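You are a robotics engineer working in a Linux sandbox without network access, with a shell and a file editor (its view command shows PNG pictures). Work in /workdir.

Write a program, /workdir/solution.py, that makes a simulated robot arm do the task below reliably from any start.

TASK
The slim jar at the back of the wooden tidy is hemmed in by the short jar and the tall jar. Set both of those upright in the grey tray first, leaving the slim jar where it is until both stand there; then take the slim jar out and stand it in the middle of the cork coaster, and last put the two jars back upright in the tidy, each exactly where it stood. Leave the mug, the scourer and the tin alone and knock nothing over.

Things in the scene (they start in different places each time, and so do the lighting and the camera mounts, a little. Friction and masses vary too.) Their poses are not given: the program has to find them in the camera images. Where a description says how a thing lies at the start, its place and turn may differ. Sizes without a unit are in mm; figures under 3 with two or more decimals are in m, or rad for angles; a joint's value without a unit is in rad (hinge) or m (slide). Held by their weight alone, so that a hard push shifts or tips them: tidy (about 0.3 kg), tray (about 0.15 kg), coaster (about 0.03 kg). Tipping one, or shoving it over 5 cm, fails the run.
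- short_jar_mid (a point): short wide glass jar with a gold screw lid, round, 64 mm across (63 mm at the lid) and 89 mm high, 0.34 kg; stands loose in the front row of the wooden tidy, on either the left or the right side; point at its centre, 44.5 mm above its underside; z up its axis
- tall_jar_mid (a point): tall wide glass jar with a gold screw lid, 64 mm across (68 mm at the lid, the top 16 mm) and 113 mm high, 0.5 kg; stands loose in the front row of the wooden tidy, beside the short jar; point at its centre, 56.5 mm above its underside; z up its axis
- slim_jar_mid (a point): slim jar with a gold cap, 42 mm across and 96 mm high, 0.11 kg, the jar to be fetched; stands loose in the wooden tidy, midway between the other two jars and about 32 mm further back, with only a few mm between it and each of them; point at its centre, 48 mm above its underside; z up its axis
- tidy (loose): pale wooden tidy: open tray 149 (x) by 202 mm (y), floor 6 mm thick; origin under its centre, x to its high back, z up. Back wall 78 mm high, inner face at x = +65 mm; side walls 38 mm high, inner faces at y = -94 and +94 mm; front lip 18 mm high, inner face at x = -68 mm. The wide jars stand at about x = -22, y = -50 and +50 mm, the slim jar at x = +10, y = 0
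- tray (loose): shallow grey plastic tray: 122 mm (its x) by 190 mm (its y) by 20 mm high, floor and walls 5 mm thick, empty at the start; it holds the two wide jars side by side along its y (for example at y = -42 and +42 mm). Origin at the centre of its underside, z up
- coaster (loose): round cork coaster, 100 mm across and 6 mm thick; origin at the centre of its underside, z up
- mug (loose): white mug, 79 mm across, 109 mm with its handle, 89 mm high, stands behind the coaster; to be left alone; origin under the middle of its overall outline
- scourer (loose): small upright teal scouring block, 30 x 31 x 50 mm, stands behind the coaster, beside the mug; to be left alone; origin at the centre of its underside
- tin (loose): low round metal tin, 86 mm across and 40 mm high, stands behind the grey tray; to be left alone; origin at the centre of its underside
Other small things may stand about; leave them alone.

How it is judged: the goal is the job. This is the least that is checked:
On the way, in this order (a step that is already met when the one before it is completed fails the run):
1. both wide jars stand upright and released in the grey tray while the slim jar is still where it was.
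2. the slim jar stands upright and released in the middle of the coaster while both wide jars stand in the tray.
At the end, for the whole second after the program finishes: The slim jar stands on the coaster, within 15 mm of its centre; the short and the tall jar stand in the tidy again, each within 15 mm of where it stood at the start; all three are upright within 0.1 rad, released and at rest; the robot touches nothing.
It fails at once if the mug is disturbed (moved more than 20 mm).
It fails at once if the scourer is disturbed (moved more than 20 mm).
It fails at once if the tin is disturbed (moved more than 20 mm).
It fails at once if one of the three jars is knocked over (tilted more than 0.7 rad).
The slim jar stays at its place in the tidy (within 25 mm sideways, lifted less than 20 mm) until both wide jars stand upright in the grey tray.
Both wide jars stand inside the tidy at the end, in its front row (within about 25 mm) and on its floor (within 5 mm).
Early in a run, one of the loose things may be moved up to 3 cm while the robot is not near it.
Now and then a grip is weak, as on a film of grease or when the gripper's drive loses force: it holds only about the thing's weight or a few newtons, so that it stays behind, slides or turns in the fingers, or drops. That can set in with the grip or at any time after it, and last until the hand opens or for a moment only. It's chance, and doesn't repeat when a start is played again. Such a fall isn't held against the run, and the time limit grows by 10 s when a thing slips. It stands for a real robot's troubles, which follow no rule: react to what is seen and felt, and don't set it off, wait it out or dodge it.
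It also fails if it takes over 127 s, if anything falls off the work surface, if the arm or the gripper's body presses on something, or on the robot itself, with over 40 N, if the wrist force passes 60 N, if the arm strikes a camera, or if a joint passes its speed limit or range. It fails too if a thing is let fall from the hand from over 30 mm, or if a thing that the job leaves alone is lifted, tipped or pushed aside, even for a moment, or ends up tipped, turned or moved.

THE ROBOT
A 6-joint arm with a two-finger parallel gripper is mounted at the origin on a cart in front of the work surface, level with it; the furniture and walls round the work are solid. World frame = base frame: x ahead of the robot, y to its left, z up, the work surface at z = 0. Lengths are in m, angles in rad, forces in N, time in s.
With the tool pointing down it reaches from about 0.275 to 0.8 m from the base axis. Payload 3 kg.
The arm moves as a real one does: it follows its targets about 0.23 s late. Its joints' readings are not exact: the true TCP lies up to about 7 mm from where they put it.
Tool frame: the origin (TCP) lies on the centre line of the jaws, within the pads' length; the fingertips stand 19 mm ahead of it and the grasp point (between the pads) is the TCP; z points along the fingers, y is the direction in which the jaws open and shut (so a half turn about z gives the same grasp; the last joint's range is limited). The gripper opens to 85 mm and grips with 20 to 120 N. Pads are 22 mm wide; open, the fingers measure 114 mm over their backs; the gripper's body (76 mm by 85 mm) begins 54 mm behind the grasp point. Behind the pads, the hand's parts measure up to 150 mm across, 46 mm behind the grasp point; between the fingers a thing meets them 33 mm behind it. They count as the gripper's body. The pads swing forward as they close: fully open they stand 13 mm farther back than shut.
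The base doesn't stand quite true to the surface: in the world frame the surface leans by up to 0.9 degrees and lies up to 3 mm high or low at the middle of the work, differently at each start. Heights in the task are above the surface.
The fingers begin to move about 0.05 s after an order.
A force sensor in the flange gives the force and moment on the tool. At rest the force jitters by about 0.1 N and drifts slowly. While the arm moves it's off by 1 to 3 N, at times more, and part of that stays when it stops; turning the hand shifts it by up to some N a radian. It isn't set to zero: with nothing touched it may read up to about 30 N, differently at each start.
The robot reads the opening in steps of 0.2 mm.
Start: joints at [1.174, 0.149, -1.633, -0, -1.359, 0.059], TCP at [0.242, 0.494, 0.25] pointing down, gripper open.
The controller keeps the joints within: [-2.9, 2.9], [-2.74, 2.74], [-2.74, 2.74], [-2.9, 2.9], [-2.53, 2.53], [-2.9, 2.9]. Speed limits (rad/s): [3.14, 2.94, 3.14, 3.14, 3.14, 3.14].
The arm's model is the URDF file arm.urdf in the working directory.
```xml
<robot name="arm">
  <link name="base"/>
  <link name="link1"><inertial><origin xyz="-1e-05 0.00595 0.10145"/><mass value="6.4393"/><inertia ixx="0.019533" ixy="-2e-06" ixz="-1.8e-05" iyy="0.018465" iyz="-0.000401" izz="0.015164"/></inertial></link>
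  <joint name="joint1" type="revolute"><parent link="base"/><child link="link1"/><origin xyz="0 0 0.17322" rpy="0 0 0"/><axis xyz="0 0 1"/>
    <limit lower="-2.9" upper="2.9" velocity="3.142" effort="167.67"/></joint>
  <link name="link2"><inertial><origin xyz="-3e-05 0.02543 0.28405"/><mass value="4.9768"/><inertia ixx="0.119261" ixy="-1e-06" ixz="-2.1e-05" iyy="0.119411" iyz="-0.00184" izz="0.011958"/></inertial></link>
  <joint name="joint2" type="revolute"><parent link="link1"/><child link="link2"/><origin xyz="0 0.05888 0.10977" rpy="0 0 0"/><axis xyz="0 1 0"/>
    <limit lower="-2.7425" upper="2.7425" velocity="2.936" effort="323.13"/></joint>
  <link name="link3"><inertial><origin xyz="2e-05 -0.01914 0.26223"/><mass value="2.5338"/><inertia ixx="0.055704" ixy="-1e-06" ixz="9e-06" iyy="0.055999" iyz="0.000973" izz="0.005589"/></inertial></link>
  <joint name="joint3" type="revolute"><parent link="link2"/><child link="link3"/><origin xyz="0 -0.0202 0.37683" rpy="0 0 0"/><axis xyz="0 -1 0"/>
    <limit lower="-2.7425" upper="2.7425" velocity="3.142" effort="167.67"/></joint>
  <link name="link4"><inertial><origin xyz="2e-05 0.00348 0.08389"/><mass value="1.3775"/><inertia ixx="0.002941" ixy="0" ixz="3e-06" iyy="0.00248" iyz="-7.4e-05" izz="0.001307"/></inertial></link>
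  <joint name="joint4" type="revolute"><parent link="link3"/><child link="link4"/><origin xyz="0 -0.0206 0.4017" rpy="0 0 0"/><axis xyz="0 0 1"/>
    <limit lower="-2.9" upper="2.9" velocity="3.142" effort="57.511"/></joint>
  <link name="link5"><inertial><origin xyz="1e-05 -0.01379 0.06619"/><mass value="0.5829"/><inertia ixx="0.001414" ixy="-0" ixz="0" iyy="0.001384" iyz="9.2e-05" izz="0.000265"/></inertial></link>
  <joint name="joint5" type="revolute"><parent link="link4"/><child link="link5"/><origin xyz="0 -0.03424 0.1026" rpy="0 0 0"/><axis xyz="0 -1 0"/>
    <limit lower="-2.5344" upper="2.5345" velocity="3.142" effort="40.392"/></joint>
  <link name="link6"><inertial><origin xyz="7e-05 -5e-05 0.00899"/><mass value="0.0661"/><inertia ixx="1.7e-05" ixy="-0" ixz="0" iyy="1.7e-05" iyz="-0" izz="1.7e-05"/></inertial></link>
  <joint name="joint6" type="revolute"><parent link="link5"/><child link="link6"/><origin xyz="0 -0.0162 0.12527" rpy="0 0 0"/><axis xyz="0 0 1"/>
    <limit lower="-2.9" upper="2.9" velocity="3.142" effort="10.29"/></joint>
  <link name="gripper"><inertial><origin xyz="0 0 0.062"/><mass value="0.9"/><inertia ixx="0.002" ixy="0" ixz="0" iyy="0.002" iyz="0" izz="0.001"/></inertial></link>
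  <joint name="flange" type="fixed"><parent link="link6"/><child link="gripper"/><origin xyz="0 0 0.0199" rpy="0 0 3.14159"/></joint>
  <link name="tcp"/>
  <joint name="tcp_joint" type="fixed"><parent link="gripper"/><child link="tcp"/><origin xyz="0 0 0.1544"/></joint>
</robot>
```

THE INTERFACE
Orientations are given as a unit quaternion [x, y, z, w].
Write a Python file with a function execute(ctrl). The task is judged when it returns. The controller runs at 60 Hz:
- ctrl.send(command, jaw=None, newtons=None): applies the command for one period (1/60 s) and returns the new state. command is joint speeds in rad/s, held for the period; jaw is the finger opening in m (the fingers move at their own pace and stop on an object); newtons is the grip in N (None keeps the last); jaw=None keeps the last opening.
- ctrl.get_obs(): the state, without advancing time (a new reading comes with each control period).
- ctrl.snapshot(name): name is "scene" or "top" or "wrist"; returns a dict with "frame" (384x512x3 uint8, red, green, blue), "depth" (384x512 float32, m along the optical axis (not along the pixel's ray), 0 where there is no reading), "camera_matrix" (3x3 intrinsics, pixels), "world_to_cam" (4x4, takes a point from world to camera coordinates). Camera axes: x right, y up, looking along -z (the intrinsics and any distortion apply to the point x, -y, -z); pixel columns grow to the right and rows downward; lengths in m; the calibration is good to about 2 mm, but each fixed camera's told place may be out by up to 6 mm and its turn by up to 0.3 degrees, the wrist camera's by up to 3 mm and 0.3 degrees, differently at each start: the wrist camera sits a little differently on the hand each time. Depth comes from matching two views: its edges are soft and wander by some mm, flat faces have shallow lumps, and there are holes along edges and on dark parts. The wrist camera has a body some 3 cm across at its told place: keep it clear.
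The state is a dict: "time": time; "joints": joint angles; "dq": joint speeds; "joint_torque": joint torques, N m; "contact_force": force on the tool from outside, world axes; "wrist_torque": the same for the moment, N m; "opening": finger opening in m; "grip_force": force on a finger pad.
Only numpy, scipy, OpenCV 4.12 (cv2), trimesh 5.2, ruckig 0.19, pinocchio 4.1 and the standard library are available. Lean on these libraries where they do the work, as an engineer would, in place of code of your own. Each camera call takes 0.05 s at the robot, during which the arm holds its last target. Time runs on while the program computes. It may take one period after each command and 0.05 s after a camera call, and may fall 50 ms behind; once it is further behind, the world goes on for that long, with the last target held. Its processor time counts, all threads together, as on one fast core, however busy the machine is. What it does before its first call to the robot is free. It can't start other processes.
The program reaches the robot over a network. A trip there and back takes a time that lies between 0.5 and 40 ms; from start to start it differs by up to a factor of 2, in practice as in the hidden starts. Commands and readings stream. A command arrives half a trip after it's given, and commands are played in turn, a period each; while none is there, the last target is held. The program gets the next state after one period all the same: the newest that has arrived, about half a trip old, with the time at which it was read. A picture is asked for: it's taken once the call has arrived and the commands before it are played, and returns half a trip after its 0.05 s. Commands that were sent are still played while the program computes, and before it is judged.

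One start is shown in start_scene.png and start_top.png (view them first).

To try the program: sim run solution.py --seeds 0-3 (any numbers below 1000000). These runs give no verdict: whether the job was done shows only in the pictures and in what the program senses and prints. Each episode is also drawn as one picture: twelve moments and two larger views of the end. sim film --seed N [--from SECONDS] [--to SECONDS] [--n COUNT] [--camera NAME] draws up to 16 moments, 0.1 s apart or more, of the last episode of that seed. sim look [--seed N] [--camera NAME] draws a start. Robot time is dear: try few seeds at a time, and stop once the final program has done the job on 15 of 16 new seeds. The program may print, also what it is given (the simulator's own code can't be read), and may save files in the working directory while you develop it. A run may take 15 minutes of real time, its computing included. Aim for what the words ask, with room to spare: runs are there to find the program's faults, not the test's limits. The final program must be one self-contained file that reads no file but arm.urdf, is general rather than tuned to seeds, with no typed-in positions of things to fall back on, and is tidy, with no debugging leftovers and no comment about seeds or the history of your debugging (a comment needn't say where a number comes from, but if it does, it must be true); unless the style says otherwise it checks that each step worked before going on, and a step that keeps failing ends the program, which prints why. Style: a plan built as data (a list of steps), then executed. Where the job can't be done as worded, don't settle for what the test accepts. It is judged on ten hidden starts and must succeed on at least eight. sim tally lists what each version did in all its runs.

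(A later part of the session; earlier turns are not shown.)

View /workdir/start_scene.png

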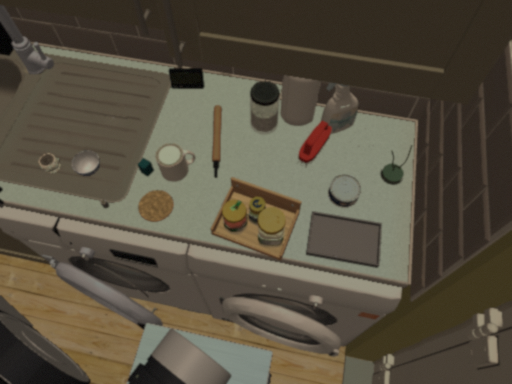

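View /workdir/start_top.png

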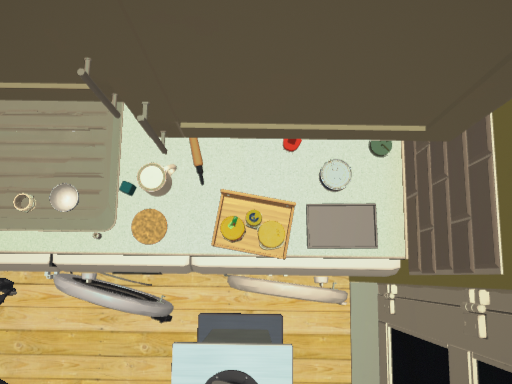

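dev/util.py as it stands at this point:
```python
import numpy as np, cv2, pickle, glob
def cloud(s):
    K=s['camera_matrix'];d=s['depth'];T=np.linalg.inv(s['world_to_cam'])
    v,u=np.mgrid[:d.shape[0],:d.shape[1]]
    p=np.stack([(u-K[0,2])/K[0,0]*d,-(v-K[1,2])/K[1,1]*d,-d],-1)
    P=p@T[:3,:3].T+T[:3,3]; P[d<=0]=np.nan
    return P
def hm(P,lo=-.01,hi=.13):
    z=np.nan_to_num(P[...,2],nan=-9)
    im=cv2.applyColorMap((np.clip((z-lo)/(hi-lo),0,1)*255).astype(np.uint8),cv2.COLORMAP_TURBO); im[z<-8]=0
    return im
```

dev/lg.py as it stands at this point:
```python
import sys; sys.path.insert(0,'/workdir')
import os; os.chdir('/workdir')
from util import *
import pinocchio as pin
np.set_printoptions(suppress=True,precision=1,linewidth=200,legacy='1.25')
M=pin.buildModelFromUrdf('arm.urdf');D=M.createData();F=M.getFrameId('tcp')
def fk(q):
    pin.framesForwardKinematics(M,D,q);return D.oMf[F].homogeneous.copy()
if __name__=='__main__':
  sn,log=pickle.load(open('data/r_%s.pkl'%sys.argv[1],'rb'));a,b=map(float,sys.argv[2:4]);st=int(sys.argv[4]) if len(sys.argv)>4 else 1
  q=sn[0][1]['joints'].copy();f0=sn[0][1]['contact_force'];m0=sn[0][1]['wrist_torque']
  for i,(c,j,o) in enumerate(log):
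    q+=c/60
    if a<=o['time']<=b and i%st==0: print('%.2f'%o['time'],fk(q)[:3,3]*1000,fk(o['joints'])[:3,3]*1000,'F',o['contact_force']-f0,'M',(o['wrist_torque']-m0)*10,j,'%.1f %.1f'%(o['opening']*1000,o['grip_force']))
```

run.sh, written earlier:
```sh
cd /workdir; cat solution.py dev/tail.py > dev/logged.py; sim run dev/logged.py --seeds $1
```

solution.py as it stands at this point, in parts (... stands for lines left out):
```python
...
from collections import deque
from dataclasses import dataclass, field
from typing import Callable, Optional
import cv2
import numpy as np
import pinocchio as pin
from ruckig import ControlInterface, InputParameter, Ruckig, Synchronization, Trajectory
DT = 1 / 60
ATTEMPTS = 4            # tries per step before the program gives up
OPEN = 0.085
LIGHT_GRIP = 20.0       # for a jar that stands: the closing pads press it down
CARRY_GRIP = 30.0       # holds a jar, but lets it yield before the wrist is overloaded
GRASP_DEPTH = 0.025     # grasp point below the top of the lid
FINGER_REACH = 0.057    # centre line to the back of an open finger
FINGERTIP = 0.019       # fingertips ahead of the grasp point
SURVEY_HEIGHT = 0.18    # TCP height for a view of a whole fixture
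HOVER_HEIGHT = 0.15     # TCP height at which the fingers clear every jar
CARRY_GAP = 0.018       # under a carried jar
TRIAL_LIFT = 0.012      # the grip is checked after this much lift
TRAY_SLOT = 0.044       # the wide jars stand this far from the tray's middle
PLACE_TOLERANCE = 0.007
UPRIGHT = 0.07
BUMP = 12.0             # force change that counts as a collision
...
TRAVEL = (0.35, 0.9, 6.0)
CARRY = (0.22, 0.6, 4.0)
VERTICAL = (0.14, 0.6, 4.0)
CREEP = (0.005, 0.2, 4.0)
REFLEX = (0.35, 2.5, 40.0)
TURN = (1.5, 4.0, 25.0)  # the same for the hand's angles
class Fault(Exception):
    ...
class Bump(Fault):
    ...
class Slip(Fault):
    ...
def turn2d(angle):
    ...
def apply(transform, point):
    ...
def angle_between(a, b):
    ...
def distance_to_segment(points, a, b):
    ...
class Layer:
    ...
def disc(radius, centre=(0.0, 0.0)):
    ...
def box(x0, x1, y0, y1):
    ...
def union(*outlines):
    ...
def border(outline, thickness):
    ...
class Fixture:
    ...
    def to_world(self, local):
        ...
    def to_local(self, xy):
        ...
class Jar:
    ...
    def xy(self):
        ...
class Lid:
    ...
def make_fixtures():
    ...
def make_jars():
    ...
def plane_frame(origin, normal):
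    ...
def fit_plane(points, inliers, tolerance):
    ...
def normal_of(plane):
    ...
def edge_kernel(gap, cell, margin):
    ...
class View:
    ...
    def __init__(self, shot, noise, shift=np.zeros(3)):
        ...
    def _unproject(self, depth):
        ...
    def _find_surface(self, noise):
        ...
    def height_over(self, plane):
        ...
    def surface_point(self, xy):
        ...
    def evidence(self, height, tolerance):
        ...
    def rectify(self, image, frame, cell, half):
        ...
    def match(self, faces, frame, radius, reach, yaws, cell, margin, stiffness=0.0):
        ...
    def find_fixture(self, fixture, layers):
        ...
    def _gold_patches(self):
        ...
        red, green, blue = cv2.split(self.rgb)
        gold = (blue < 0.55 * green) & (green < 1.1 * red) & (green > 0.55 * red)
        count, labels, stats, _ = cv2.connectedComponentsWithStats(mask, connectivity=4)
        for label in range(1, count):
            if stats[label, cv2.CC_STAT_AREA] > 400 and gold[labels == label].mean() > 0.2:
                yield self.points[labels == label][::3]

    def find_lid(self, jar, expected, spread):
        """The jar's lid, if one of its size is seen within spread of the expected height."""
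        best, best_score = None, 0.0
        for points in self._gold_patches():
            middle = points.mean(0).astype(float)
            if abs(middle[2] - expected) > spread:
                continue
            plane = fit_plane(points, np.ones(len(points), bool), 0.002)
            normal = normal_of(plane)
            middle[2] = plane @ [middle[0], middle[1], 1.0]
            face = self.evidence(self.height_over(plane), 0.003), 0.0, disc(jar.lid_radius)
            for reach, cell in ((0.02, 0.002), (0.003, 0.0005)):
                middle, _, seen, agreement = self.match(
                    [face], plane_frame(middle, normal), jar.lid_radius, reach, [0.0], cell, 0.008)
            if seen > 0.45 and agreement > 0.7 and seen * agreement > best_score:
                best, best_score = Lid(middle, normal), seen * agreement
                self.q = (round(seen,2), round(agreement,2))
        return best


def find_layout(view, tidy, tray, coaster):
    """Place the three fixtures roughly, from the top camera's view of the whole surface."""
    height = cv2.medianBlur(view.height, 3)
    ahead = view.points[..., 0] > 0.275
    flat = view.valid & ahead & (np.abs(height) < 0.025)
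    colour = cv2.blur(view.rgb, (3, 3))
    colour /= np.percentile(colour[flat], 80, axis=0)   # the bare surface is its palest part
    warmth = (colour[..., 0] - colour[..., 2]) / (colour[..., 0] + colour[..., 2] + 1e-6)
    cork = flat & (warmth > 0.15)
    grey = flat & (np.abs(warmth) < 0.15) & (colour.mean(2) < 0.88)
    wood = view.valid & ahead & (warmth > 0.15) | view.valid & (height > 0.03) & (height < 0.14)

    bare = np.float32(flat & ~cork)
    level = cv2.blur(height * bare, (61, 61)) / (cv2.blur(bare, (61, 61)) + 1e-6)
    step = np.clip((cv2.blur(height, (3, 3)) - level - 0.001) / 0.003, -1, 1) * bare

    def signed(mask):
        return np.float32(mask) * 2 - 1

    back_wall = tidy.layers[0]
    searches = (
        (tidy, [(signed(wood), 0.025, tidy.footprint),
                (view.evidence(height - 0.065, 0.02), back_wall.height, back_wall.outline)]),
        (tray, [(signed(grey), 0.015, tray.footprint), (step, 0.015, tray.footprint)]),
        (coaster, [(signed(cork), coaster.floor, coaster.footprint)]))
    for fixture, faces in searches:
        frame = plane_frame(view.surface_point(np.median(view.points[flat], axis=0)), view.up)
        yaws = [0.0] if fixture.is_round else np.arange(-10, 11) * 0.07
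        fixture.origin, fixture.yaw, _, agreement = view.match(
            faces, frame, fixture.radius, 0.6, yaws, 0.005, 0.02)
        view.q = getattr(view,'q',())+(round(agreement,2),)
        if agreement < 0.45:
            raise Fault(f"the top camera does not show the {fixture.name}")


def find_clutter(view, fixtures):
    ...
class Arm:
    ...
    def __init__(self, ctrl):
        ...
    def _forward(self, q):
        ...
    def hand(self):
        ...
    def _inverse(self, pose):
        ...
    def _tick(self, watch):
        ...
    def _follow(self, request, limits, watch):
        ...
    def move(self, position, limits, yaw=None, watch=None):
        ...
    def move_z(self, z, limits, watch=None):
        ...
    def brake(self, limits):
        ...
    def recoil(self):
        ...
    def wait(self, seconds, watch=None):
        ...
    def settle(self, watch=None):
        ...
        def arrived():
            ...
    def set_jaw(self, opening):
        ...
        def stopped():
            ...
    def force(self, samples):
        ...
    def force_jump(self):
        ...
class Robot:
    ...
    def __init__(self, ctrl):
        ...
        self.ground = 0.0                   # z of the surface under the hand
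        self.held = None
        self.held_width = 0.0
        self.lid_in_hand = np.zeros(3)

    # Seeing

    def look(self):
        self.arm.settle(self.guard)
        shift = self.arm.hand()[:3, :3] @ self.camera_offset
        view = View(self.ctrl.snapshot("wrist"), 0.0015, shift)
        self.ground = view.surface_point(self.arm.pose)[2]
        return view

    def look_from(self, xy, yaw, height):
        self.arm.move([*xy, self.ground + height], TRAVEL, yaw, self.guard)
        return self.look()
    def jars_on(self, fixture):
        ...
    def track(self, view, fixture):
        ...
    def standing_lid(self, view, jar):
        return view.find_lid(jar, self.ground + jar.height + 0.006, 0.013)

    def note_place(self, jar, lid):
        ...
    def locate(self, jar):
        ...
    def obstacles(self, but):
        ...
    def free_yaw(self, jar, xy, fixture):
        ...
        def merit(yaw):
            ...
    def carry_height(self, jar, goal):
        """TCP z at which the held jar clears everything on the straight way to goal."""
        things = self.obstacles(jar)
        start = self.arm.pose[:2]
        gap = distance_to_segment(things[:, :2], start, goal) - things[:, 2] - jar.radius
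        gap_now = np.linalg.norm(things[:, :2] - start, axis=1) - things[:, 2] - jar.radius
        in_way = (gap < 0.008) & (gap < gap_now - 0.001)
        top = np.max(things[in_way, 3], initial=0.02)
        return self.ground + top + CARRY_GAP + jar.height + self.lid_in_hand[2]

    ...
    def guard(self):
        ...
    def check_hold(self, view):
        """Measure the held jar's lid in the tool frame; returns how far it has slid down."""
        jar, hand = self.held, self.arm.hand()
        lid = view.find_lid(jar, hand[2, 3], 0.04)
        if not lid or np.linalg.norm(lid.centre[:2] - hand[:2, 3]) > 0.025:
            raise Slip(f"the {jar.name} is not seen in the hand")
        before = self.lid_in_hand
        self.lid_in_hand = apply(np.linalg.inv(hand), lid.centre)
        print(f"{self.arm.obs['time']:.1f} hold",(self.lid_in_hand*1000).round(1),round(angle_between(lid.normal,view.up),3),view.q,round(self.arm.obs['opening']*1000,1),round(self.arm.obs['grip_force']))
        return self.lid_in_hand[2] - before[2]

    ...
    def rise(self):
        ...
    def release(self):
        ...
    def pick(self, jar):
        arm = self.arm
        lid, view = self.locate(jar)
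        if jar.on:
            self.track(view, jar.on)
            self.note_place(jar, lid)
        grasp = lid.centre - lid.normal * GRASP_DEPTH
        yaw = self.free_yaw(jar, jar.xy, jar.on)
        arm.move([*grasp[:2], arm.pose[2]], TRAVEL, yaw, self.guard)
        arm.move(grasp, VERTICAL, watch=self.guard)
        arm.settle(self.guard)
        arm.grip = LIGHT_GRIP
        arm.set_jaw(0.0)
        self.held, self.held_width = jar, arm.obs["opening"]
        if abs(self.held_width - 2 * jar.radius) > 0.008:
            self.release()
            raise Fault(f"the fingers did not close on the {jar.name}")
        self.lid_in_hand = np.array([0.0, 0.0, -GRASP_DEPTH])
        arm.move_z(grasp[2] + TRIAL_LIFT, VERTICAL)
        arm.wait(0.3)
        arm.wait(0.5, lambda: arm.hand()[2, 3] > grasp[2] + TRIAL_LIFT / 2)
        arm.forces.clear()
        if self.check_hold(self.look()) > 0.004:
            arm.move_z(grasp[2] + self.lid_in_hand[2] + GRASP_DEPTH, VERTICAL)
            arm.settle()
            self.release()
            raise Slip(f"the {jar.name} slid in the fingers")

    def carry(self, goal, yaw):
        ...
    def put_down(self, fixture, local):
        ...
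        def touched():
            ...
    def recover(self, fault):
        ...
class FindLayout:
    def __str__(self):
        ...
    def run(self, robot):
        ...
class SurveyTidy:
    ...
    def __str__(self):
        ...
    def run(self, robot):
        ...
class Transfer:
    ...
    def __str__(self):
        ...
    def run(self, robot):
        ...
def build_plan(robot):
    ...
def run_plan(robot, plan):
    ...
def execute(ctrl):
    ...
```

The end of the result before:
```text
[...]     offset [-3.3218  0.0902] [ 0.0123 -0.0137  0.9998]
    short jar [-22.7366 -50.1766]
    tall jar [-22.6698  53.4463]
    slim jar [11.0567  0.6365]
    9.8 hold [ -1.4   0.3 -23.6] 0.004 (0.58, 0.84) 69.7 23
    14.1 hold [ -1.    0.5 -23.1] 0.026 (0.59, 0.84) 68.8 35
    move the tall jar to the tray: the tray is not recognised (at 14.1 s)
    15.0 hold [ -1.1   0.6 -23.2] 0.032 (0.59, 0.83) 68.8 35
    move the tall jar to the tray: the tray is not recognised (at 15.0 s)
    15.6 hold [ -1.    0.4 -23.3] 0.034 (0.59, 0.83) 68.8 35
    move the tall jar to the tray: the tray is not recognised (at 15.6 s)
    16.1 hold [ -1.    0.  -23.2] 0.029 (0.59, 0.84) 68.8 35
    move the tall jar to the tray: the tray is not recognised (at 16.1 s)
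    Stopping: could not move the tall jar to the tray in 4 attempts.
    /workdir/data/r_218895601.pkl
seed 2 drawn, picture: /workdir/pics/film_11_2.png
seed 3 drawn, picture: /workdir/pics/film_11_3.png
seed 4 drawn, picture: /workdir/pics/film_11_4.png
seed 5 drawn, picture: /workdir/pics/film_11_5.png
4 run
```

```bash
cd /workdir/dev; cat > v5.py <<'E'
import sys,time; sys.path.insert(0,'/workdir')
from util import *
import solution as S
cm=lambda a,lo,hi:cv2.applyColorMap((np.clip((a-lo)/(hi-lo),0,1)*255).astype(np.uint8),cv2.COLORMAP_TURBO)
sn,log=pickle.load(open('/workdir/data/r_218895601.pkl','rb'))
view=S.View(sn[0][2],.005)
height = cv2.medianBlur(view.height, 3)
flat = view.valid & (view.points[..., 0] > 0.275) & (np.abs(height) < 0.025)
colour = cv2.blur(view.rgb, (3, 3)); colour /= np.percentile(colour[flat],80, axis=0)
w = (colour[..., 0] - colour[..., 2]) / (colour[..., 0] + colour[..., 2] + 1e-6)
rows=[np.hstack([sn[0][2]['frame'][...,::-1],cm(cv2.blur(view.height,(3,3)),-.01,.02),cm(colour.mean(2),0.3,1.3)])]
sn,log=pickle.load(open('/workdir/data/r_218993346.pkl','rb'))
for n,o,s in sn:
  if 46.5<o['time']<47.5 or 21<o['time']<22:
    v=S.View(s,.0015);z=np.nanmedian(v.points[300:330,220:250,2])
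    rows.append(np.hstack([s['frame'][...,::-1],cm(v.points[...,2]-z,-.01,.01),cm(v.height,0,.15)]))
    print([(len(p),p.mean(0)) for p in v._gold_patches()])
cv2.imwrite('/workdir/pics/a.png',np.vstack(rows))
E
python3 v5.py
```

View /workdir/pics/a.png

```text
[(4016, array([ 0.48766252, -0.03358295,  0.10020766], dtype=float32)), (5532, array([ 0.4461248 , -0.07365754,  0.10355666], dtype=float32))]
[(9269, array([0.46241704, 0.25336906, 0.11549399], dtype=float32)), (196, array([0.4729612 , 0.26648253, 0.11513542], dtype=float32)), (5424, array([0.45334914, 0.18308812, 0.10164265], dtype=float32))]
```

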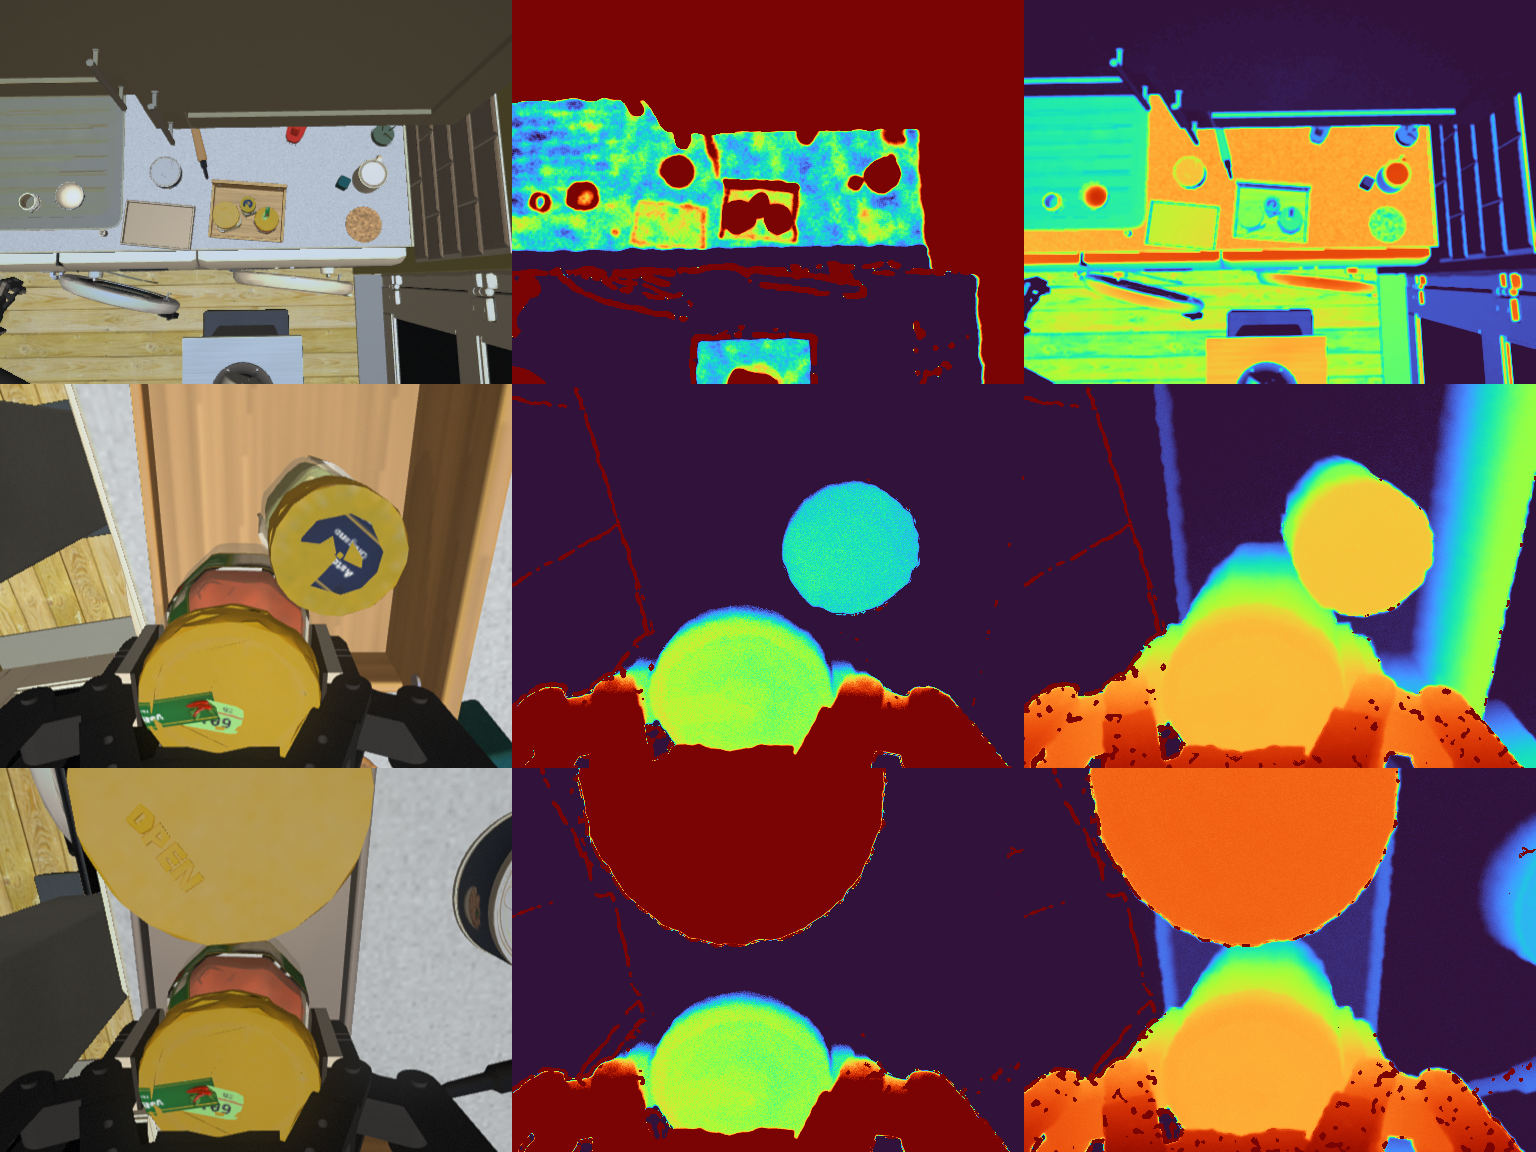

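```bash
cd /workdir; python3 - <<'E'
s=open('solution.py').read()
a=s.index("    cork = flat &"); b=s.index("    def signed")
s=s[:a]+'''    cork = flat & (warmth > 0.22)
    wood = view.valid & ahead & ((warmth > 0.22) | (height > 0.03) & (height < 0.14))
    # Glare changes the tray's hue, so it is told by contrast, by its edges and by its height.
    tinted = flat & ~cork & (np.abs(colour - 1).max(2) > 0.12)
    grey = view.rgb.mean(2)
    edges = cv2.morphologyEx(grey, cv2.MORPH_GRADIENT, np.ones((3, 3))) > 0.12 * cv2.blur(grey, (9, 9))
    weight = np.float32(flat)
    level = cv2.blur(height * weight, (61, 61)) / (cv2.blur(weight, (61, 61)) + 1e-6)
    step = np.clip((cv2.blur(height, (3, 3)) - level - 0.001) / 0.003, -1, 1) * weight

'''+s[b:]
s=s.replace("(tray, [(signed(grey), 0.015, tray.footprint), (step, 0.015, tray.footprint)])","""(tray, [(signed(tinted), 0.015, tray.footprint), (step, 0.015, tray.footprint),
                (signed(edges & flat), 0.015, border(tray.footprint, 0.01))])""")
s=s.replace("agreement < 0.45","agreement < 0.55")
s=s.replace('''    def find_lid(self, jar, expected, spread):
        """The jar's lid, if one of its size is seen within spread of the expected height."""''','''    def find_lid(self, jar, expected, reach, spread):
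        """A lid of the jar's size, within reach sideways and spread in height of expected."""''')
s=s.replace("if abs(middle[2] - expected) > spread:","if np.linalg.norm((middle - expected)[:2]) > reach or abs(middle[2] - expected[2]) > spread:")
s=s.replace("""for reach, cell in ((0.02, 0.002), (0.003, 0.0005)):""","""for slide, cell in ((0.02, 0.002), (0.003, 0.0005)):""").replace("jar.lid_radius, reach, [0.0]","jar.lid_radius, slide, [0.0]")
s=s.replace("return view.find_lid(jar, self.ground + jar.height + 0.006, 0.013)","return view.find_lid(jar, np.r_[self.arm.pose[:2], self.ground + jar.height + 0.006], 0.2, 0.013)")
s=s.replace("""hand[2, 3], 0.04)
        if not lid or np.linalg.norm(lid.centre[:2] - hand[:2, 3]) > 0.025:""","""hand[:3, 3], 0.03, 0.04)
        if not lid:""")
s=s.replace('''    def look(self):
        self.arm.settle(self.guard)
        shift = self.arm.hand()[:3, :3] @ self.camera_offset
        view = View(self.ctrl.snapshot("wrist"), 0.0015, shift)
''','''    def glance(self):
        self.arm.settle(self.guard)
        shift = self.arm.hand()[:3, :3] @ self.camera_offset
        return View(self.ctrl.snapshot("wrist"), 0.0015, shift)

    def look(self):
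        """A view from high enough up to tell the surface's height too."""
        view = self.glance()
''')
s=s.replace("if self.check_hold(self.look()) > 0.004","if self.check_hold(self.glance()) > 0.004")
s=s.replace("round(angle_between(lid.normal,view.up),3),view.q,round(self.arm","round(angle_between(lid.normal,self.up),3),view.q,round(self.arm")
s=s.replace("if abs(self.held_width - 2 * jar.radius) > 0.008","if not -0.007 < self.held_width - 2 * jar.radius < 0.012").replace("(gap < 0.008)","(gap < 0.012)")
open('solution.py','w').write(s)
E
cat > dev/off3.py <<'E'
import sys,time; sys.path.insert(0,'/workdir')
from util import *
import solution as S
np.set_printoptions(suppress=True,precision=3,legacy='1.25')
for f in sorted(glob.glob('/workdir/data/r_*'))[2:]:
    sn,log=pickle.load(open(f,'rb'))
    fx=S.make_fixtures();v=S.View(sn[0][2],.005)
    try:S.find_layout(v,*fx)
    except S.Fault as e: print(e)
    print(f[-13:],[(f.origin[:2],round(f.yaw,2)) for f in fx if f.origin is not None],getattr(v,'q',0))
E
cd dev; python3 off3.py
```

```text
218842173.pkl [(array([ 0.482, -0.013]), 0.21), (array([ 0.472, -0.308]), 0.0), (array([0.482, 0.252]), 0.0)] (0.89, 0.85, 0.99)
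218895601.pkl [(array([ 0.475, -0.018]), -0.07), (array([0.45 , 0.222]), -0.14), (array([ 0.44 , -0.338]), 0.0)] (0.88, 0.82, 0.98)
218993346.pkl [(array([ 0.477, -0.025]), -0.21), (array([0.462, 0.23 ]), -0.07), (array([ 0.472, -0.255]), 0.0)] (0.9, 0.83, 0.99)
218995452.pkl [(array([ 0.473, -0.033]), 0.07), (array([0.463, 0.242]), -0.07), (array([ 0.458, -0.283]), 0.0)] (0.88, 0.81, 0.98)
218997175.pkl [(array([ 0.472, -0.041]), -0.14), (array([ 0.457, -0.291]), -0.14), (array([0.467, 0.254]), 0.0)] (0.89, 0.84, 0.99)
```

```bash
cd /workdir; bash dev/run.sh 4-9 > dev/out.txt;  grep -v -e track -e locate -e landed -e 'jar \[' dev/out.txt; grep track dev/out.txt | awk '{print $NF, $(NF-1), $3}' | sort | head -5
```

```text
seed 4: ran (68.36 s, 1.64 s of it while the program computed)
  peaks (forces smoothed over 0.04 s; joint_speed as a share of its limit): {'wrist_N': 26.66, 'joint_speed': 0.47}
  printed:
    [(array([ 0.477, -0.025, -0.003]), -0.21), (array([ 0.462,  0.23 , -0.004]), -0.07), (array([ 0.472, -0.255, -0.003]), 0.0)] (0.9, 0.83, 0.99)
    offset [-1.9329  0.8444] [0.0228 0.0027 0.9997]
    9.0 hold [  0.3   0.4 -23.2] 0.008 (0.62, 0.81) 71.8 23
    11.5 hold [  0.5   0.2 -22.8] 0.007 (0.6, 0.82) 71.1 36
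    move the tall jar to the tray: done, 0.2 mm from its spot
    21.4 hold [  0.3   0.5 -24.1] 0.012 (0.57, 0.88) 62.2 23
    24.5 hold [  0.3   0.1 -23.8] 0.014 (0.56, 0.89) 62.0 35
    move the short jar to the tray: done, 0.6 mm from its spot
    35.0 hold [  0.5   0.2 -24.1] 0.009 (0.77, 0.95) 47.3 21
    37.7 hold [  0.8   0.4 -23.8] 0.005 (0.77, 0.94) 46.6 33
    move the slim jar to the coaster: done, 0.9 mm from its spot
    46.9 hold [ -0.3   0.3 -24.1] 0.01 (0.55, 0.87) 62.2 23
    49.4 hold [ -0.4   0.3 -23.8] 0.01 (0.56, 0.87) 62.0 35
    move the short jar to the tidy: done, 0.5 mm from its spot
    59.7 hold [ -1.3   0.7 -23.1] 0.011 (0.6, 0.83) 71.8 23
    62.4 hold [ -1.    1.1 -22.7] 0.01 (0.59, 0.81) 70.9 36
    move the tall jar to the tidy: done, 0.4 mm from its spot
    The job is done.
    /workdir/data/r_219208464.pkl
seed 5: ran (68.05 s, 1.69 s of it while the program computed)
  peaks (forces smoothed over 0.04 s; joint_speed as a share of its limit): {'wrist_N': 27.19, 'joint_speed': 0.47}
  printed:
    [(array([ 0.475, -0.018, -0.002]), -0.07), (array([0.45 , 0.222, 0.001]), -0.14), (array([ 0.44 , -0.338, -0.005]), 0.0)] (0.88, 0.82, 0.98)
    offset [-3.4612 -0.1387] [ 0.0118 -0.0138  0.9998]
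    9.0 hold [  0.2  -0.7 -23.6] 0.009 (0.6, 0.84) 69.7 23
    11.5 hold [  0.3  -0.7 -23.2] 0.012 (0.59, 0.84) 69.0 36
    move the tall jar to the tray: done, 0.5 mm from its spot
    21.2 hold [  0.3  -0.3 -24. ] 0.016 (0.6, 0.85) 63.4 23
    24.4 hold [  1.   -0.2 -23.7] 0.016 (0.6, 0.85) 62.7 37
    move the short jar to the tray: done, 0.2 mm from its spot
    34.8 hold [  0.7  -0.4 -24.5] 0.01 (0.77, 0.94) 45.4 21
    37.8 hold [  0.4  -0.2 -24.3] 0.008 (0.76, 0.95) 44.9 35
    move the slim jar to the coaster: done, 0.7 mm from its spot
    47.2 hold [ -1.1  -0.1 -23.9] 0.006 (0.58, 0.86) 63.4 23
    49.7 hold [ -1.4   0.1 -23.6] 0.007 (0.57, 0.86) 62.9 37
    move the short jar to the tidy: done, 0.3 mm from its spot
    59.7 hold [ -0.4  -0.7 -23.4] 0.013 (0.59, 0.84) 69.5 23
    62.4 hold [  0.1  -0.2 -23.1] 0.015 (0.59, 0.83) 68.8 36
    move the tall jar to the tidy: done, 0.9 mm from its spot
    The job is done.
    /workdir/data/r_219213862.pkl
seed 6: ran (67.68 s, 1.76 s of it while the program computed)
  peaks (forces smoothed over 0.04 s; joint_speed as a share of its limit): {'wrist_N': 25.05, 'joint_speed': 0.59}
  printed:
    [(array([ 0.477, -0.067,  0.008]), -0.07), (array([ 0.472, -0.332,  0.009]), 0.0), (array([0.437, 0.238, 0.008]), 0.0)] (0.87, 0.94, 0.96)
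    offset [-1.2149  0.2614] [ 0.025  -0.0028  0.9997]
    9.3 hold [  0.7   0.  -23.9] 0.002 (0.68, 0.89) 68.6 23
    11.8 hold [  0.8  -0.2 -23.5] 0.003 (0.7, 0.89) 67.6 35
    move the tall jar to the tray: done, 1.5 mm from its spot
    21.4 hold [  0.    0.3 -24.2] 0.007 (0.72, 0.85) 63.4 23
    24.6 hold [  0.2   0.1 -23.9] 0.006 (0.71, 0.85) 62.7 36
    move the short jar to the tray: done, 1.1 mm from its spot
    34.6 hold [  1.    0.1 -25.1] 0.0 (0.83, 0.89) 40.7 22
    37.6 hold [  0.7  -0.1 -24.9] 0.0 (0.8, 0.9) 40.7 33
    move the slim jar to the coaster: done, 1.4 mm from its spot
    46.9 hold [  1.2  -0.2 -24.1] 0.012 (0.75, 0.85) 63.4 23
    49.5 hold [  1.3   0.3 -23.7] 0.014 (0.74, 0.86) 62.7 36
    move the short jar to the tidy: done, 0.1 mm from its spot
    59.4 hold [  1.5   0.2 -23.7] 0.004 (0.71, 0.9) 68.3 23
    62.1 hold [  1.7   0.2 -23.2] 0.005 (0.7, 0.91) 67.6 35
    move the tall jar to the tidy: done, 1.2 mm from its spot
    The job is done.
    /workdir/data/r_219211676.pkl
seed 7: ran (67.65 s, 1.83 s of it while the program computed)
  peaks (forces smoothed over 0.04 s; joint_speed as a share of its limit): {'wrist_N': 26.09, 'joint_speed': 0.47}
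  printed:
    [(array([ 0.479, -0.03 ,  0.002]), -0.14), (array([0.459, 0.23 , 0.004]), 0.07), (array([ 0.464, -0.295, -0.001]), 0.0)] (0.88, 0.84, 0.98)
    offset [-0.9525  1.2876] [ 0.0049 -0.0101  0.9999]
    9.2 hold [ -0.2  -0.4 -24.3] 0.009 (0.6, 0.86) 67.2 23
    11.7 hold [  0.4  -0.4 -24.1] 0.009 (0.61, 0.86) 66.9 36
    move the tall jar to the tray: done, 0.4 mm from its spot
    21.2 hold [  0.8  -0.5 -23.7] 0.003 (0.69, 0.82) 64.4 23
    24.4 hold [  0.8  -0.2 -23.4] 0.004 (0.67, 0.84) 63.6 35
    move the short jar to the tray: done, 0.4 mm from its spot
    34.7 hold [  1.2  -0.3 -24.5] 0.012 (0.8, 0.91) 44.0 21
    37.5 hold [  1.   -0.2 -24.1] 0.01 (0.79, 0.9) 43.5 34
    move the slim jar to the coaster: done, 1.0 mm from its spot
    46.7 hold [ -0.6   0.2 -23.8] 0.005 (0.64, 0.83) 64.4 23
    49.2 hold [ -0.6  -0.1 -23.3] 0.005 (0.64, 0.82) 63.6 35
    move the short jar to the tidy: done, 0.6 mm from its spot
    59.2 hold [  0.2  -0.3 -24.2] 0.014 (0.61, 0.86) 67.2 23
    61.9 hold [ -0.3  -0.3 -24.1] 0.014 (0.6, 0.86) 66.9 36
    move the tall jar to the tidy: done, 0.6 mm from its spot
    The job is done.
    /workdir/data/r_219206363.pkl
seed 8: ran (67.44 s, 1.72 s of it while the program computed)
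  peaks (forces smoothed over 0.04 s; joint_speed as a share of its limit): {'wrist_N': 25.94, 'joint_speed': 0.47}
  printed:
    [(array([ 0.472, -0.028, -0.001]), 0.07), (array([ 0.477,  0.207, -0.002]), 0.0), (array([ 0.447, -0.343,  0.   ]), 0.0)] (0.88, 0.87, 0.97)
    offset [-0.581   1.5773] [0.0147 0.0009 0.9999]
    9.1 hold [  0.2  -0.1 -23.6] 0.006 (0.65, 0.85) 70.9 23
    11.5 hold [ -0.1  -0.3 -23.2] 0.006 (0.63, 0.85) 70.2 36
    move the tall jar to the tray: done, 0.4 mm from its spot
    21.2 hold [  0.2   0.2 -24.1] 0.009 (0.68, 0.82) 64.1 23
    24.3 hold [ -0.1   0.1 -23.7] 0.008 (0.66, 0.84) 63.4 36
    move the short jar to the tray: done, 0.5 mm from its spot
    34.5 hold [  0.7  -0.6 -24.7] 0.012 (0.81, 0.92) 43.3 21
    37.5 hold [  0.7  -0.5 -24.4] 0.009 (0.79, 0.91) 42.6 34
    move the slim jar to the coaster: done, 1.4 mm from its spot
    46.8 hold [ -0.1   0.  -24.1] 0.007 (0.67, 0.82) 64.1 23
    49.3 hold [ -0.    0.  -23.7] 0.007 (0.67, 0.82) 63.4 36
    move the short jar to the tidy: done, 1.4 mm from its spot
    59.1 hold [  0.2   0.7 -23.4] 0.019 (0.65, 0.87) 70.9 23
    61.8 hold [  0.2   0.6 -23. ] 0.021 (0.64, 0.86) 70.2 36
    move the tall jar to the tidy: done, 0.6 mm from its spot
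    The job is done.
    /workdir/data/r_219352555.pkl
seed 9: ran (69.42 s, 1.62 s of it while the program computed)
  peaks (forces smoothed over 0.04 s; joint_speed as a share of its limit): {'wrist_N': 24.7, 'joint_speed': 0.61}
  printed:
    [(array([ 0.488, -0.046, -0.002]), 0.14), (array([ 0.453, -0.301,  0.001]), 0.07), (array([ 0.478,  0.244, -0.005]), 0.0)] (0.9, 0.86, 0.98)
    offset [-1.9449 -0.457 ] [0.0222 0.0011 0.9998]
    9.2 hold [  0.1   0.3 -23.4] 0.01 (0.71, 0.84) 63.4 23
    11.7 hold [  0.2   0.5 -23. ] 0.011 (0.71, 0.85) 62.7 36
    move the short jar to the tray: done, 0.8 mm from its spot
    21.7 hold [ -0.6   0.4 -24. ] 0.009 (0.63, 0.87) 67.2 24
    25.0 hold [ -0.8   0.4 -23.8] 0.009 (0.63, 0.87) 66.9 37
    move the tall jar to the tray: done, 0.7 mm from its spot
    35.1 hold [  0.7  -0.3 -24.1] 0.003 (0.81, 0.87) 41.7 20
    38.0 hold [  0.5  -0.3 -23.8] 0.001 (0.81, 0.88) 41.0 34
    move the slim jar to the coaster: done, 0.7 mm from its spot
    47.6 hold [  1.5   0.2 -23.9] 0.002 (0.67, 0.88) 67.2 24
    50.3 hold [  1.6  -0.2 -23.6] 0.002 (0.68, 0.88) 66.9 37
    move the tall jar to the tidy: done, 1.0 mm from its spot
    60.3 hold [ -0.2  -0.4 -23.4] 0.017 (0.71, 0.84) 63.4 23
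    63.0 hold [  0.1   0.3 -22.9] 0.016 (0.7, 0.85) 62.7 36
    move the short jar to the tidy: done, 0.8 mm from its spot
    The job is done.
    /workdir/data/r_219356054.pkl
seed 4 drawn, picture: /workdir/pics/film_17_4.png
seed 5 drawn, picture: /workdir/pics/film_17_5.png
seed 6 drawn, picture: /workdir/pics/film_17_6.png
seed 7 drawn, picture: /workdir/pics/film_17_7.png
seed 8 drawn, picture: /workdir/pics/film_17_8.png
seed 9 drawn, picture: /workdir/pics/film_17_9.png
6 run
0.85) (0.39, tidy
0.85) (0.66, tidy
0.86) (0.61, tidy
0.86) (0.73, tidy
0.88) (0.66, tidy
```

```bash
cd /workdir/dev; grep -e track -e '^seed.*ran' out.txt | awk '/track/{s=$0; gsub(/[\[\]]/," ",s); split(s,a," "); if (a[4]^2+a[5]^2>150) print $0; next} {print $1,$2}'; python3 lg.py 219356054 21.5 28 6; cat > v6.py <<'E'
from lg import *
for f in sorted(glob.glob('data/r_*'))[2:]:
    sn,log=pickle.load(open(f,'rb'))
    j=np.array([l[1] for l in log]);g=np.array([l[2]['grip_force'] for l in log]);op=np.array([l[2]['opening'] for l in log]);Fz=np.array([l[2]['contact_force'][2] for l in log])
    st=np.where((j[1:]==0)&(j[:-1]>0))[0];en=np.where((j[1:]>0)&(j[:-1]==0))[0];out=[]
    for a,b in zip(st,en):
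        k=a+np.argmax(g[a:b]>29)+20;b-=50
        if b-k>60:
            z=np.convolve(Fz[k:b],np.r_[np.ones(3)/3,0,-np.ones(8)/8],'valid')
            out.append('%.1f/%.1f/%.1f'%(np.ptp(g[k:b]),np.ptp(op[k:b])*1000,abs(z).max()))
    print(f,out)
E
python3 v6.py
```

```text
seed 4:
seed 5:
seed 6:
seed 7:
seed 8:
seed 9:
    38.0 track coaster [-13.   -3.    1.7] 0.0 (0.71, 0.92)
21.59 [447.    3.1 104.3] [446.2   2.9 102.8] F [-0.1  1.5 -7.2] M [ 0.8 -0.  -0.8] 0.0 67.2 24.3
21.69 [447.    3.1 104.3] [446.7   3.  103.7] F [-0.8  1.8 -7.6] M [ 0.8  0.2 -0.9] 0.0 67.2 24.3
21.88 [447.    3.1 104.4] [447.1   3.  104.3] F [-0.8  2.1 -8. ] M [ 0.8  0.8 -1. ] 0.0 66.9 37.0
21.98 [447.    3.1 106.6] [447.2   3.  104.5] F [-0.8  1.9 -7.6] M [ 1.   0.3 -0.9] 0.0 66.9 37.0
22.07 [447.    3.1 114.1] [447.2   3.  104.9] F [-0.4  1.9 -8. ] M [ 0.9  0.3 -0.9] 0.0 66.9 37.0
22.18 [447.    3.1 126.5] [447.    3.  107.2] F [-0.5  1.6 -7.5] M [ 0.4  0.1 -0.8] 0.0 66.9 37.0
22.27 [447.    3.1 140.5] [446.9   3.  113.4] F [-1.5  0.9 -8.1] M [ 0.8  0.  -0.8] 0.0 66.9 37.0
22.38 [447.    3.1 154.5] [447.2   3.  123.9] F [-0.4  2.2 -6.2] M [ 0.7  0.2 -0.8] 0.0 66.9 37.0
22.48 [447.    3.1 168.5] [447.6   3.  136.8] F [ 0.6  1.2 -7. ] M [ 0.6  0.4 -0.7] 0.0 66.9 37.0
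22.57 [447.    3.1 182.5] [447.8   3.  150.4] F [-0.2  1.5 -7.1] M [ 0.6  0.2 -0.9] 0.0 66.9 37.0
22.68 [447.    3.1 195.5] [447.7   3.1 164. ] F [ 0.2  1.3 -8.3] M [ 0.7  0.3 -0.7] 0.0 66.9 37.0
22.77 [447.    3.1 204.1] [447.7   3.1 177.7] F [-0.3  1.2 -6.3] M [ 0.7  0.2 -0.7] 0.0 66.9 37.0
22.88 [447.    3.1 207. ] [447.7   3.1 190.4] F [-0.3  1.  -6.5] M [ 0.5  0.2 -0.8] 0.0 66.9 37.0
22.98 [447.    3.1 207.2] [447.8   3.1 199.6] F [-0.4  2.5 -8.1] M [ 0.8  0.2 -1. ] 0.0 66.9 37.0
23.07 [446.9   2.  207.2] [447.6   3.  204.4] F [-0.3  0.9 -6.3] M [ 0.7  0.2 -0.8] 0.0 66.9 37.0
23.18 [446.7  -3.5 207.2] [447.3   3.  206.1] F [-0.7  0.8 -7. ] M [ 0.5  0.2 -0.7] 0.0 66.9 37.0
23.27 [446.4 -15.  207.2] [447.    1.9 206.7] F [-0.2  2.1 -6.7] M [ 1.2  0.3 -0.9] 0.0 66.9 37.0
23.38 [445.8 -32.4 207.2] [446.9  -2.9 207.1] F [ 0.1  2.4 -7. ] M [ 1.7  0.1 -1.1] 0.0 66.9 37.0
23.48 [445.1 -53.8 207.2] [446.7 -12.7 207.4] F [-0.2  2.6 -6.9] M [ 1.7  0.1 -1.2] 0.0 66.9 37.0
23.57 [444.4 -75.8 207.2] [446.4 -27.5 207.8] F [-0.5  1.1 -5.3] M [ 1.3  0.5 -0.9] 0.0 66.9 37.0
23.68 [443.7 -97.8 207.2] [446.1 -46.  209.1] F [ 0.7  3.2 -6.7] M [ 1.   0.2 -1. ] 0.0 66.9 37.0
23.77 [ 443.  -119.8  207.2] [445.9 -66.3 211.2] F [ 0.3  2.1 -6.9] M [ 0.3  0.5 -0.8] 0.0 66.9 37.0
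23.88 [ 442.3 -141.8  207.2] [445.3 -87.5 212.1] F [ 1.   0.9 -6.9] M [ 0.5  0.5 -0.9] 0.0 66.9 37.0
23.98 [ 441.6 -163.8  207.2] [ 444.5 -108.9  212. ] F [ 0.7  0.7 -8.1] M [ 0.7  0.3 -0.8] 0.0 66.9 37.0
24.07 [ 440.9 -185.8  207.2] [ 443.7 -130.5  212. ] F [ 0.4 -0.3 -7.8] M [ 0.7  0.2 -1. ] 0.0 66.9 37.0
24.18 [ 440.2 -207.7  207.2] [ 442.9 -152.1  212.1] F [ 0.2  2.  -7.3] M [ 0.4  0.5 -0.8] 0.0 66.9 37.0
24.27 [ 439.5 -228.1  207.2] [ 442.2 -173.8  212.2] F [ 1.2  2.6 -7.1] M [ 0.4  0.5 -0.7] 0.0 66.9 37.0
24.38 [ 439.  -243.4  207.2] [ 441.5 -195.8  212.3] F [ 0.3  0.5 -7.6] M [-0.1  0.5 -0.9] 0.0 66.9 37.0
24.48 [ 438.7 -252.7  207.2] [ 440.8 -216.   212.3] F [ 0.4  0.3 -7.2] M [-0.2  0.3 -0.7] 0.0 66.9 37.0
24.57 [ 438.6 -256.2  207.2] [ 440.1 -232.7  212.2] F [ 0.9  0.6 -8.2] M [-0.1  0.2 -0.7] 0.0 66.9 37.0
24.68 [ 438.6 -256.6  207.2] [ 439.2 -244.9  211.1] F [-0.8  0.6 -6.2] M [-0.9  0.4 -0.9] 0.0 66.9 37.0
24.77 [ 438.6 -256.6  207.2] [ 438.5 -251.3  209.4] F [ 0.1  1.4 -6.5] M [-0.3  0.4 -0.8] 0.0 66.9 37.0
24.88 [ 438.6 -256.6  207.2] [ 438.1 -254.   208.4] F [-0.7  1.8 -7.3] M [ 0.3  0.4 -1.1] 0.0 66.9 37.0
24.98 [ 438.6 -256.6  207.2] [ 438.3 -255.1  208.1] F [-1.   1.9 -6.5] M [ 0.7  0.2 -1. ] 0.0 66.9 37.0
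25.22 [ 438.6 -256.5  207.2] [ 438.8 -256.2  207.9] F [-0.7  2.1 -7.3] M [ 0.7  0.1 -0.9] 0.0 66.9 37.0
25.32 [ 439.3 -255.8  207.2] [ 438.8 -256.4  207.8] F [-0.9  1.8 -6.9] M [ 0.6  0.  -1.1] 0.0 66.9 37.0
25.42 [ 439.4 -255.7  207.2] [ 438.9 -256.5  207.8] F [-1.   1.8 -6.9] M [ 0.6  0.1 -1. ] 0.0 66.9 37.0
25.52 [ 439.4 -255.7  205.7] [ 439.1 -256.6  207.8] F [-0.4  1.5 -6.7] M [ 0.6  0.3 -1. ] 0.0 66.9 37.0
25.62 [ 439.4 -255.7  199.2] [ 439.2 -256.6  207.6] F [-0.9  1.3 -6.6] M [ 0.6  0.3 -0.9] 0.0 66.9 37.0
25.72 [ 439.4 -255.7  187.3] [ 440.2 -257.1  206.8] F [-0.   0.6 -6.5] M [ 0.8  0.8 -0.8] 0.0 66.9 37.0
25.82 [ 439.4 -255.7  173.4] [ 442.6 -258.3  203.9] F [-1.   0.6 -5.6] M [ 0.3 -0.3 -0.9] 0.0 66.9 37.0
25.92 [ 439.4 -255.7  159.4] [ 442.4 -258.3  193.8] F [-0.5  1.9 -6.9] M [ 0.6  0.  -0.9] 0.0 66.9 37.1
26.02 [ 439.4 -255.7  145.4] [ 440.7 -257.4  179.5] F [-0.3  1.5 -6.7] M [ 0.9  0.6 -0.7] 0.0 66.9 37.1
26.12 [ 439.4 -255.7  131.4] [ 440.  -257.   165.2] F [ 0.4  0.2 -7.6] M [ 0.7  0.3 -0.8] 0.0 66.9 37.1
26.22 [ 439.4 -255.7  117.4] [ 439.8 -256.9  151.2] F [ 0.7  1.1 -6.6] M [ 0.7  0.3 -0.8] 0.0 66.9 37.1
26.32 [ 439.4 -255.7  105. ] [ 439.8 -256.8  137.3] F [ 1.3  0.7 -6.5] M [ 0.6  0.2 -0.7] 0.0 66.9 37.1
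26.42 [ 439.4 -255.7   97.6] [ 439.7 -256.7  123.5] F [ 0.   0.8 -7.7] M [ 0.5  0.2 -0.9] 0.0 66.9 37.1
26.52 [ 439.4 -255.7   95.5] [ 439.4 -256.7  111.2] F [ 0.2  0.4 -5.9] M [ 0.8  0.  -0.8] 0.0 66.9 37.1
26.62 [ 439.4 -255.7   95.4] [ 439.1 -256.8  102.7] F [-0.9  1.8 -7.6] M [ 0.4  0.2 -0.8] 0.0 66.9 37.1
26.72 [ 439.4 -255.7   95.4] [ 439.1 -256.8   98.6] F [-0.7  1.1 -7.4] M [ 0.5  0.2 -0.8] 0.0 66.9 37.1
26.82 [ 439.4 -255.7   95.4] [ 439.3 -256.9   97.2] F [-0.3  1.  -6.5] M [ 0.4  0.3 -0.8] 0.0 66.9 37.1
26.92 [ 439.4 -255.7   95.2] [ 439.8 -256.5   96.7] F [-0.5  1.5 -6.3] M [ 0.9  0.1 -0.9] 0.0 66.9 37.1
27.02 [ 439.4 -255.7   94.7] [ 439.9 -256.2   96.4] F [-1.1  1.3 -6.2] M [ 0.7  0.2 -0.9] 0.0 66.9 37.1
27.12 [ 439.4 -255.7   94.2] [ 439.9 -256.    96. ] F [-0.7  1.1 -5.8] M [ 0.5  0.3 -0.9] 0.0 66.9 37.1
27.22 [ 439.4 -255.7   93.7] [ 439.9 -256.    95.5] F [-1.3  1.5 -6.3] M [ 0.5  0.2 -1. ] 0.0 66.9 37.1
27.32 [ 439.4 -255.7   93.2] [ 439.8 -256.    95. ] F [-1.4  1.1 -5.8] M [ 0.7  0.3 -1.1] 0.0 66.9 37.1
27.42 [ 439.4 -255.7   92.7] [ 439.8 -256.    94.4] F [-0.5  1.3 -6.1] M [ 0.6  0.1 -0.8] 0.0 66.9 37.1
27.52 [ 439.4 -255.7   92.2] [ 439.8 -256.    94. ] F [-0.5  0.9 -4.2] M [ 0.1  0.  -0.9] 0.0 66.9 37.2
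27.62 [ 439.6 -255.8   92.5] [ 440.  -256.1   93.8] F [-1.4  0.9  2. ] M [ 0.2  1.5 -0.7] 0.0 66.9 37.5
27.72 [ 439.9 -256.1   93.9] [ 440.1 -256.1   93.8] F [-2.2  1.6  7.7] M [ 0.9  2.8 -0.9] 0.0 66.9 37.9
27.82 [ 439.9 -256.1   93.9] [ 440.1 -256.1   93.8] F [-2.2  1.6  7.9] M [ 0.7  2.8 -0.8] 0.0 66.9 37.9
27.92 [ 439.9 -256.1   93.9] [ 440.1 -256.1   93.8] F [-2.3  1.5  8.1] M [ 0.8  2.8 -1. ] 0.085 66.9 37.9
data/r_218842173.pkl ['0.0/0.0/2.1', '0.0/0.0/1.9', '0.0/0.0/2.6', '0.0/0.0/2.0', '0.0/0.0/1.9']
data/r_218895601.pkl []
data/r_218993346.pkl ['0.2/0.0/1.6', '0.0/0.0/2.2', '0.0/0.0/2.1']
data/r_218995452.pkl ['0.1/0.0/1.7', '0.0/0.0/2.9', '0.0/0.0/1.8', '0.0/0.0/2.3', '0.1/0.0/2.5']
data/r_218997175.pkl ['0.1/0.0/1.5', '0.0/0.0/1.9', '0.0/0.0/2.1', '0.0/0.0/2.5', '0.2/0.0/2.0']
data/r_219206363.pkl ['0.0/0.0/2.2', '0.0/0.0/2.5', '0.0/0.0/2.8', '0.0/0.0/2.7', '0.0/0.0/2.1']
data/r_219208464.pkl ['0.2/0.0/1.7', '0.0/0.0/2.2', '0.0/0.0/1.9', '0.0/0.0/2.0', '0.2/0.0/2.8']
data/r_219211676.pkl ['0.1/0.0/2.0', '0.1/0.0/2.1', '0.1/0.0/1.7', '0.0/0.0/2.0', '0.1/0.0/2.2']
data/r_219213862.pkl ['0.1/0.0/2.3', '0.0/0.0/1.9', '0.0/0.0/2.5', '0.0/0.0/2.1', '0.1/0.0/2.2']
data/r_219352555.pkl ['0.2/0.0/1.8', '0.0/0.0/1.7', '0.0/0.0/2.4', '0.0/0.0/2.3', '0.2/0.0/2.8']
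data/r_219356054.pkl ['0.0/0.0/2.0', '0.0/0.0/1.9', '0.0/0.0/2.0', '0.0/0.0/2.0', '0.0/0.0/1.8']
```

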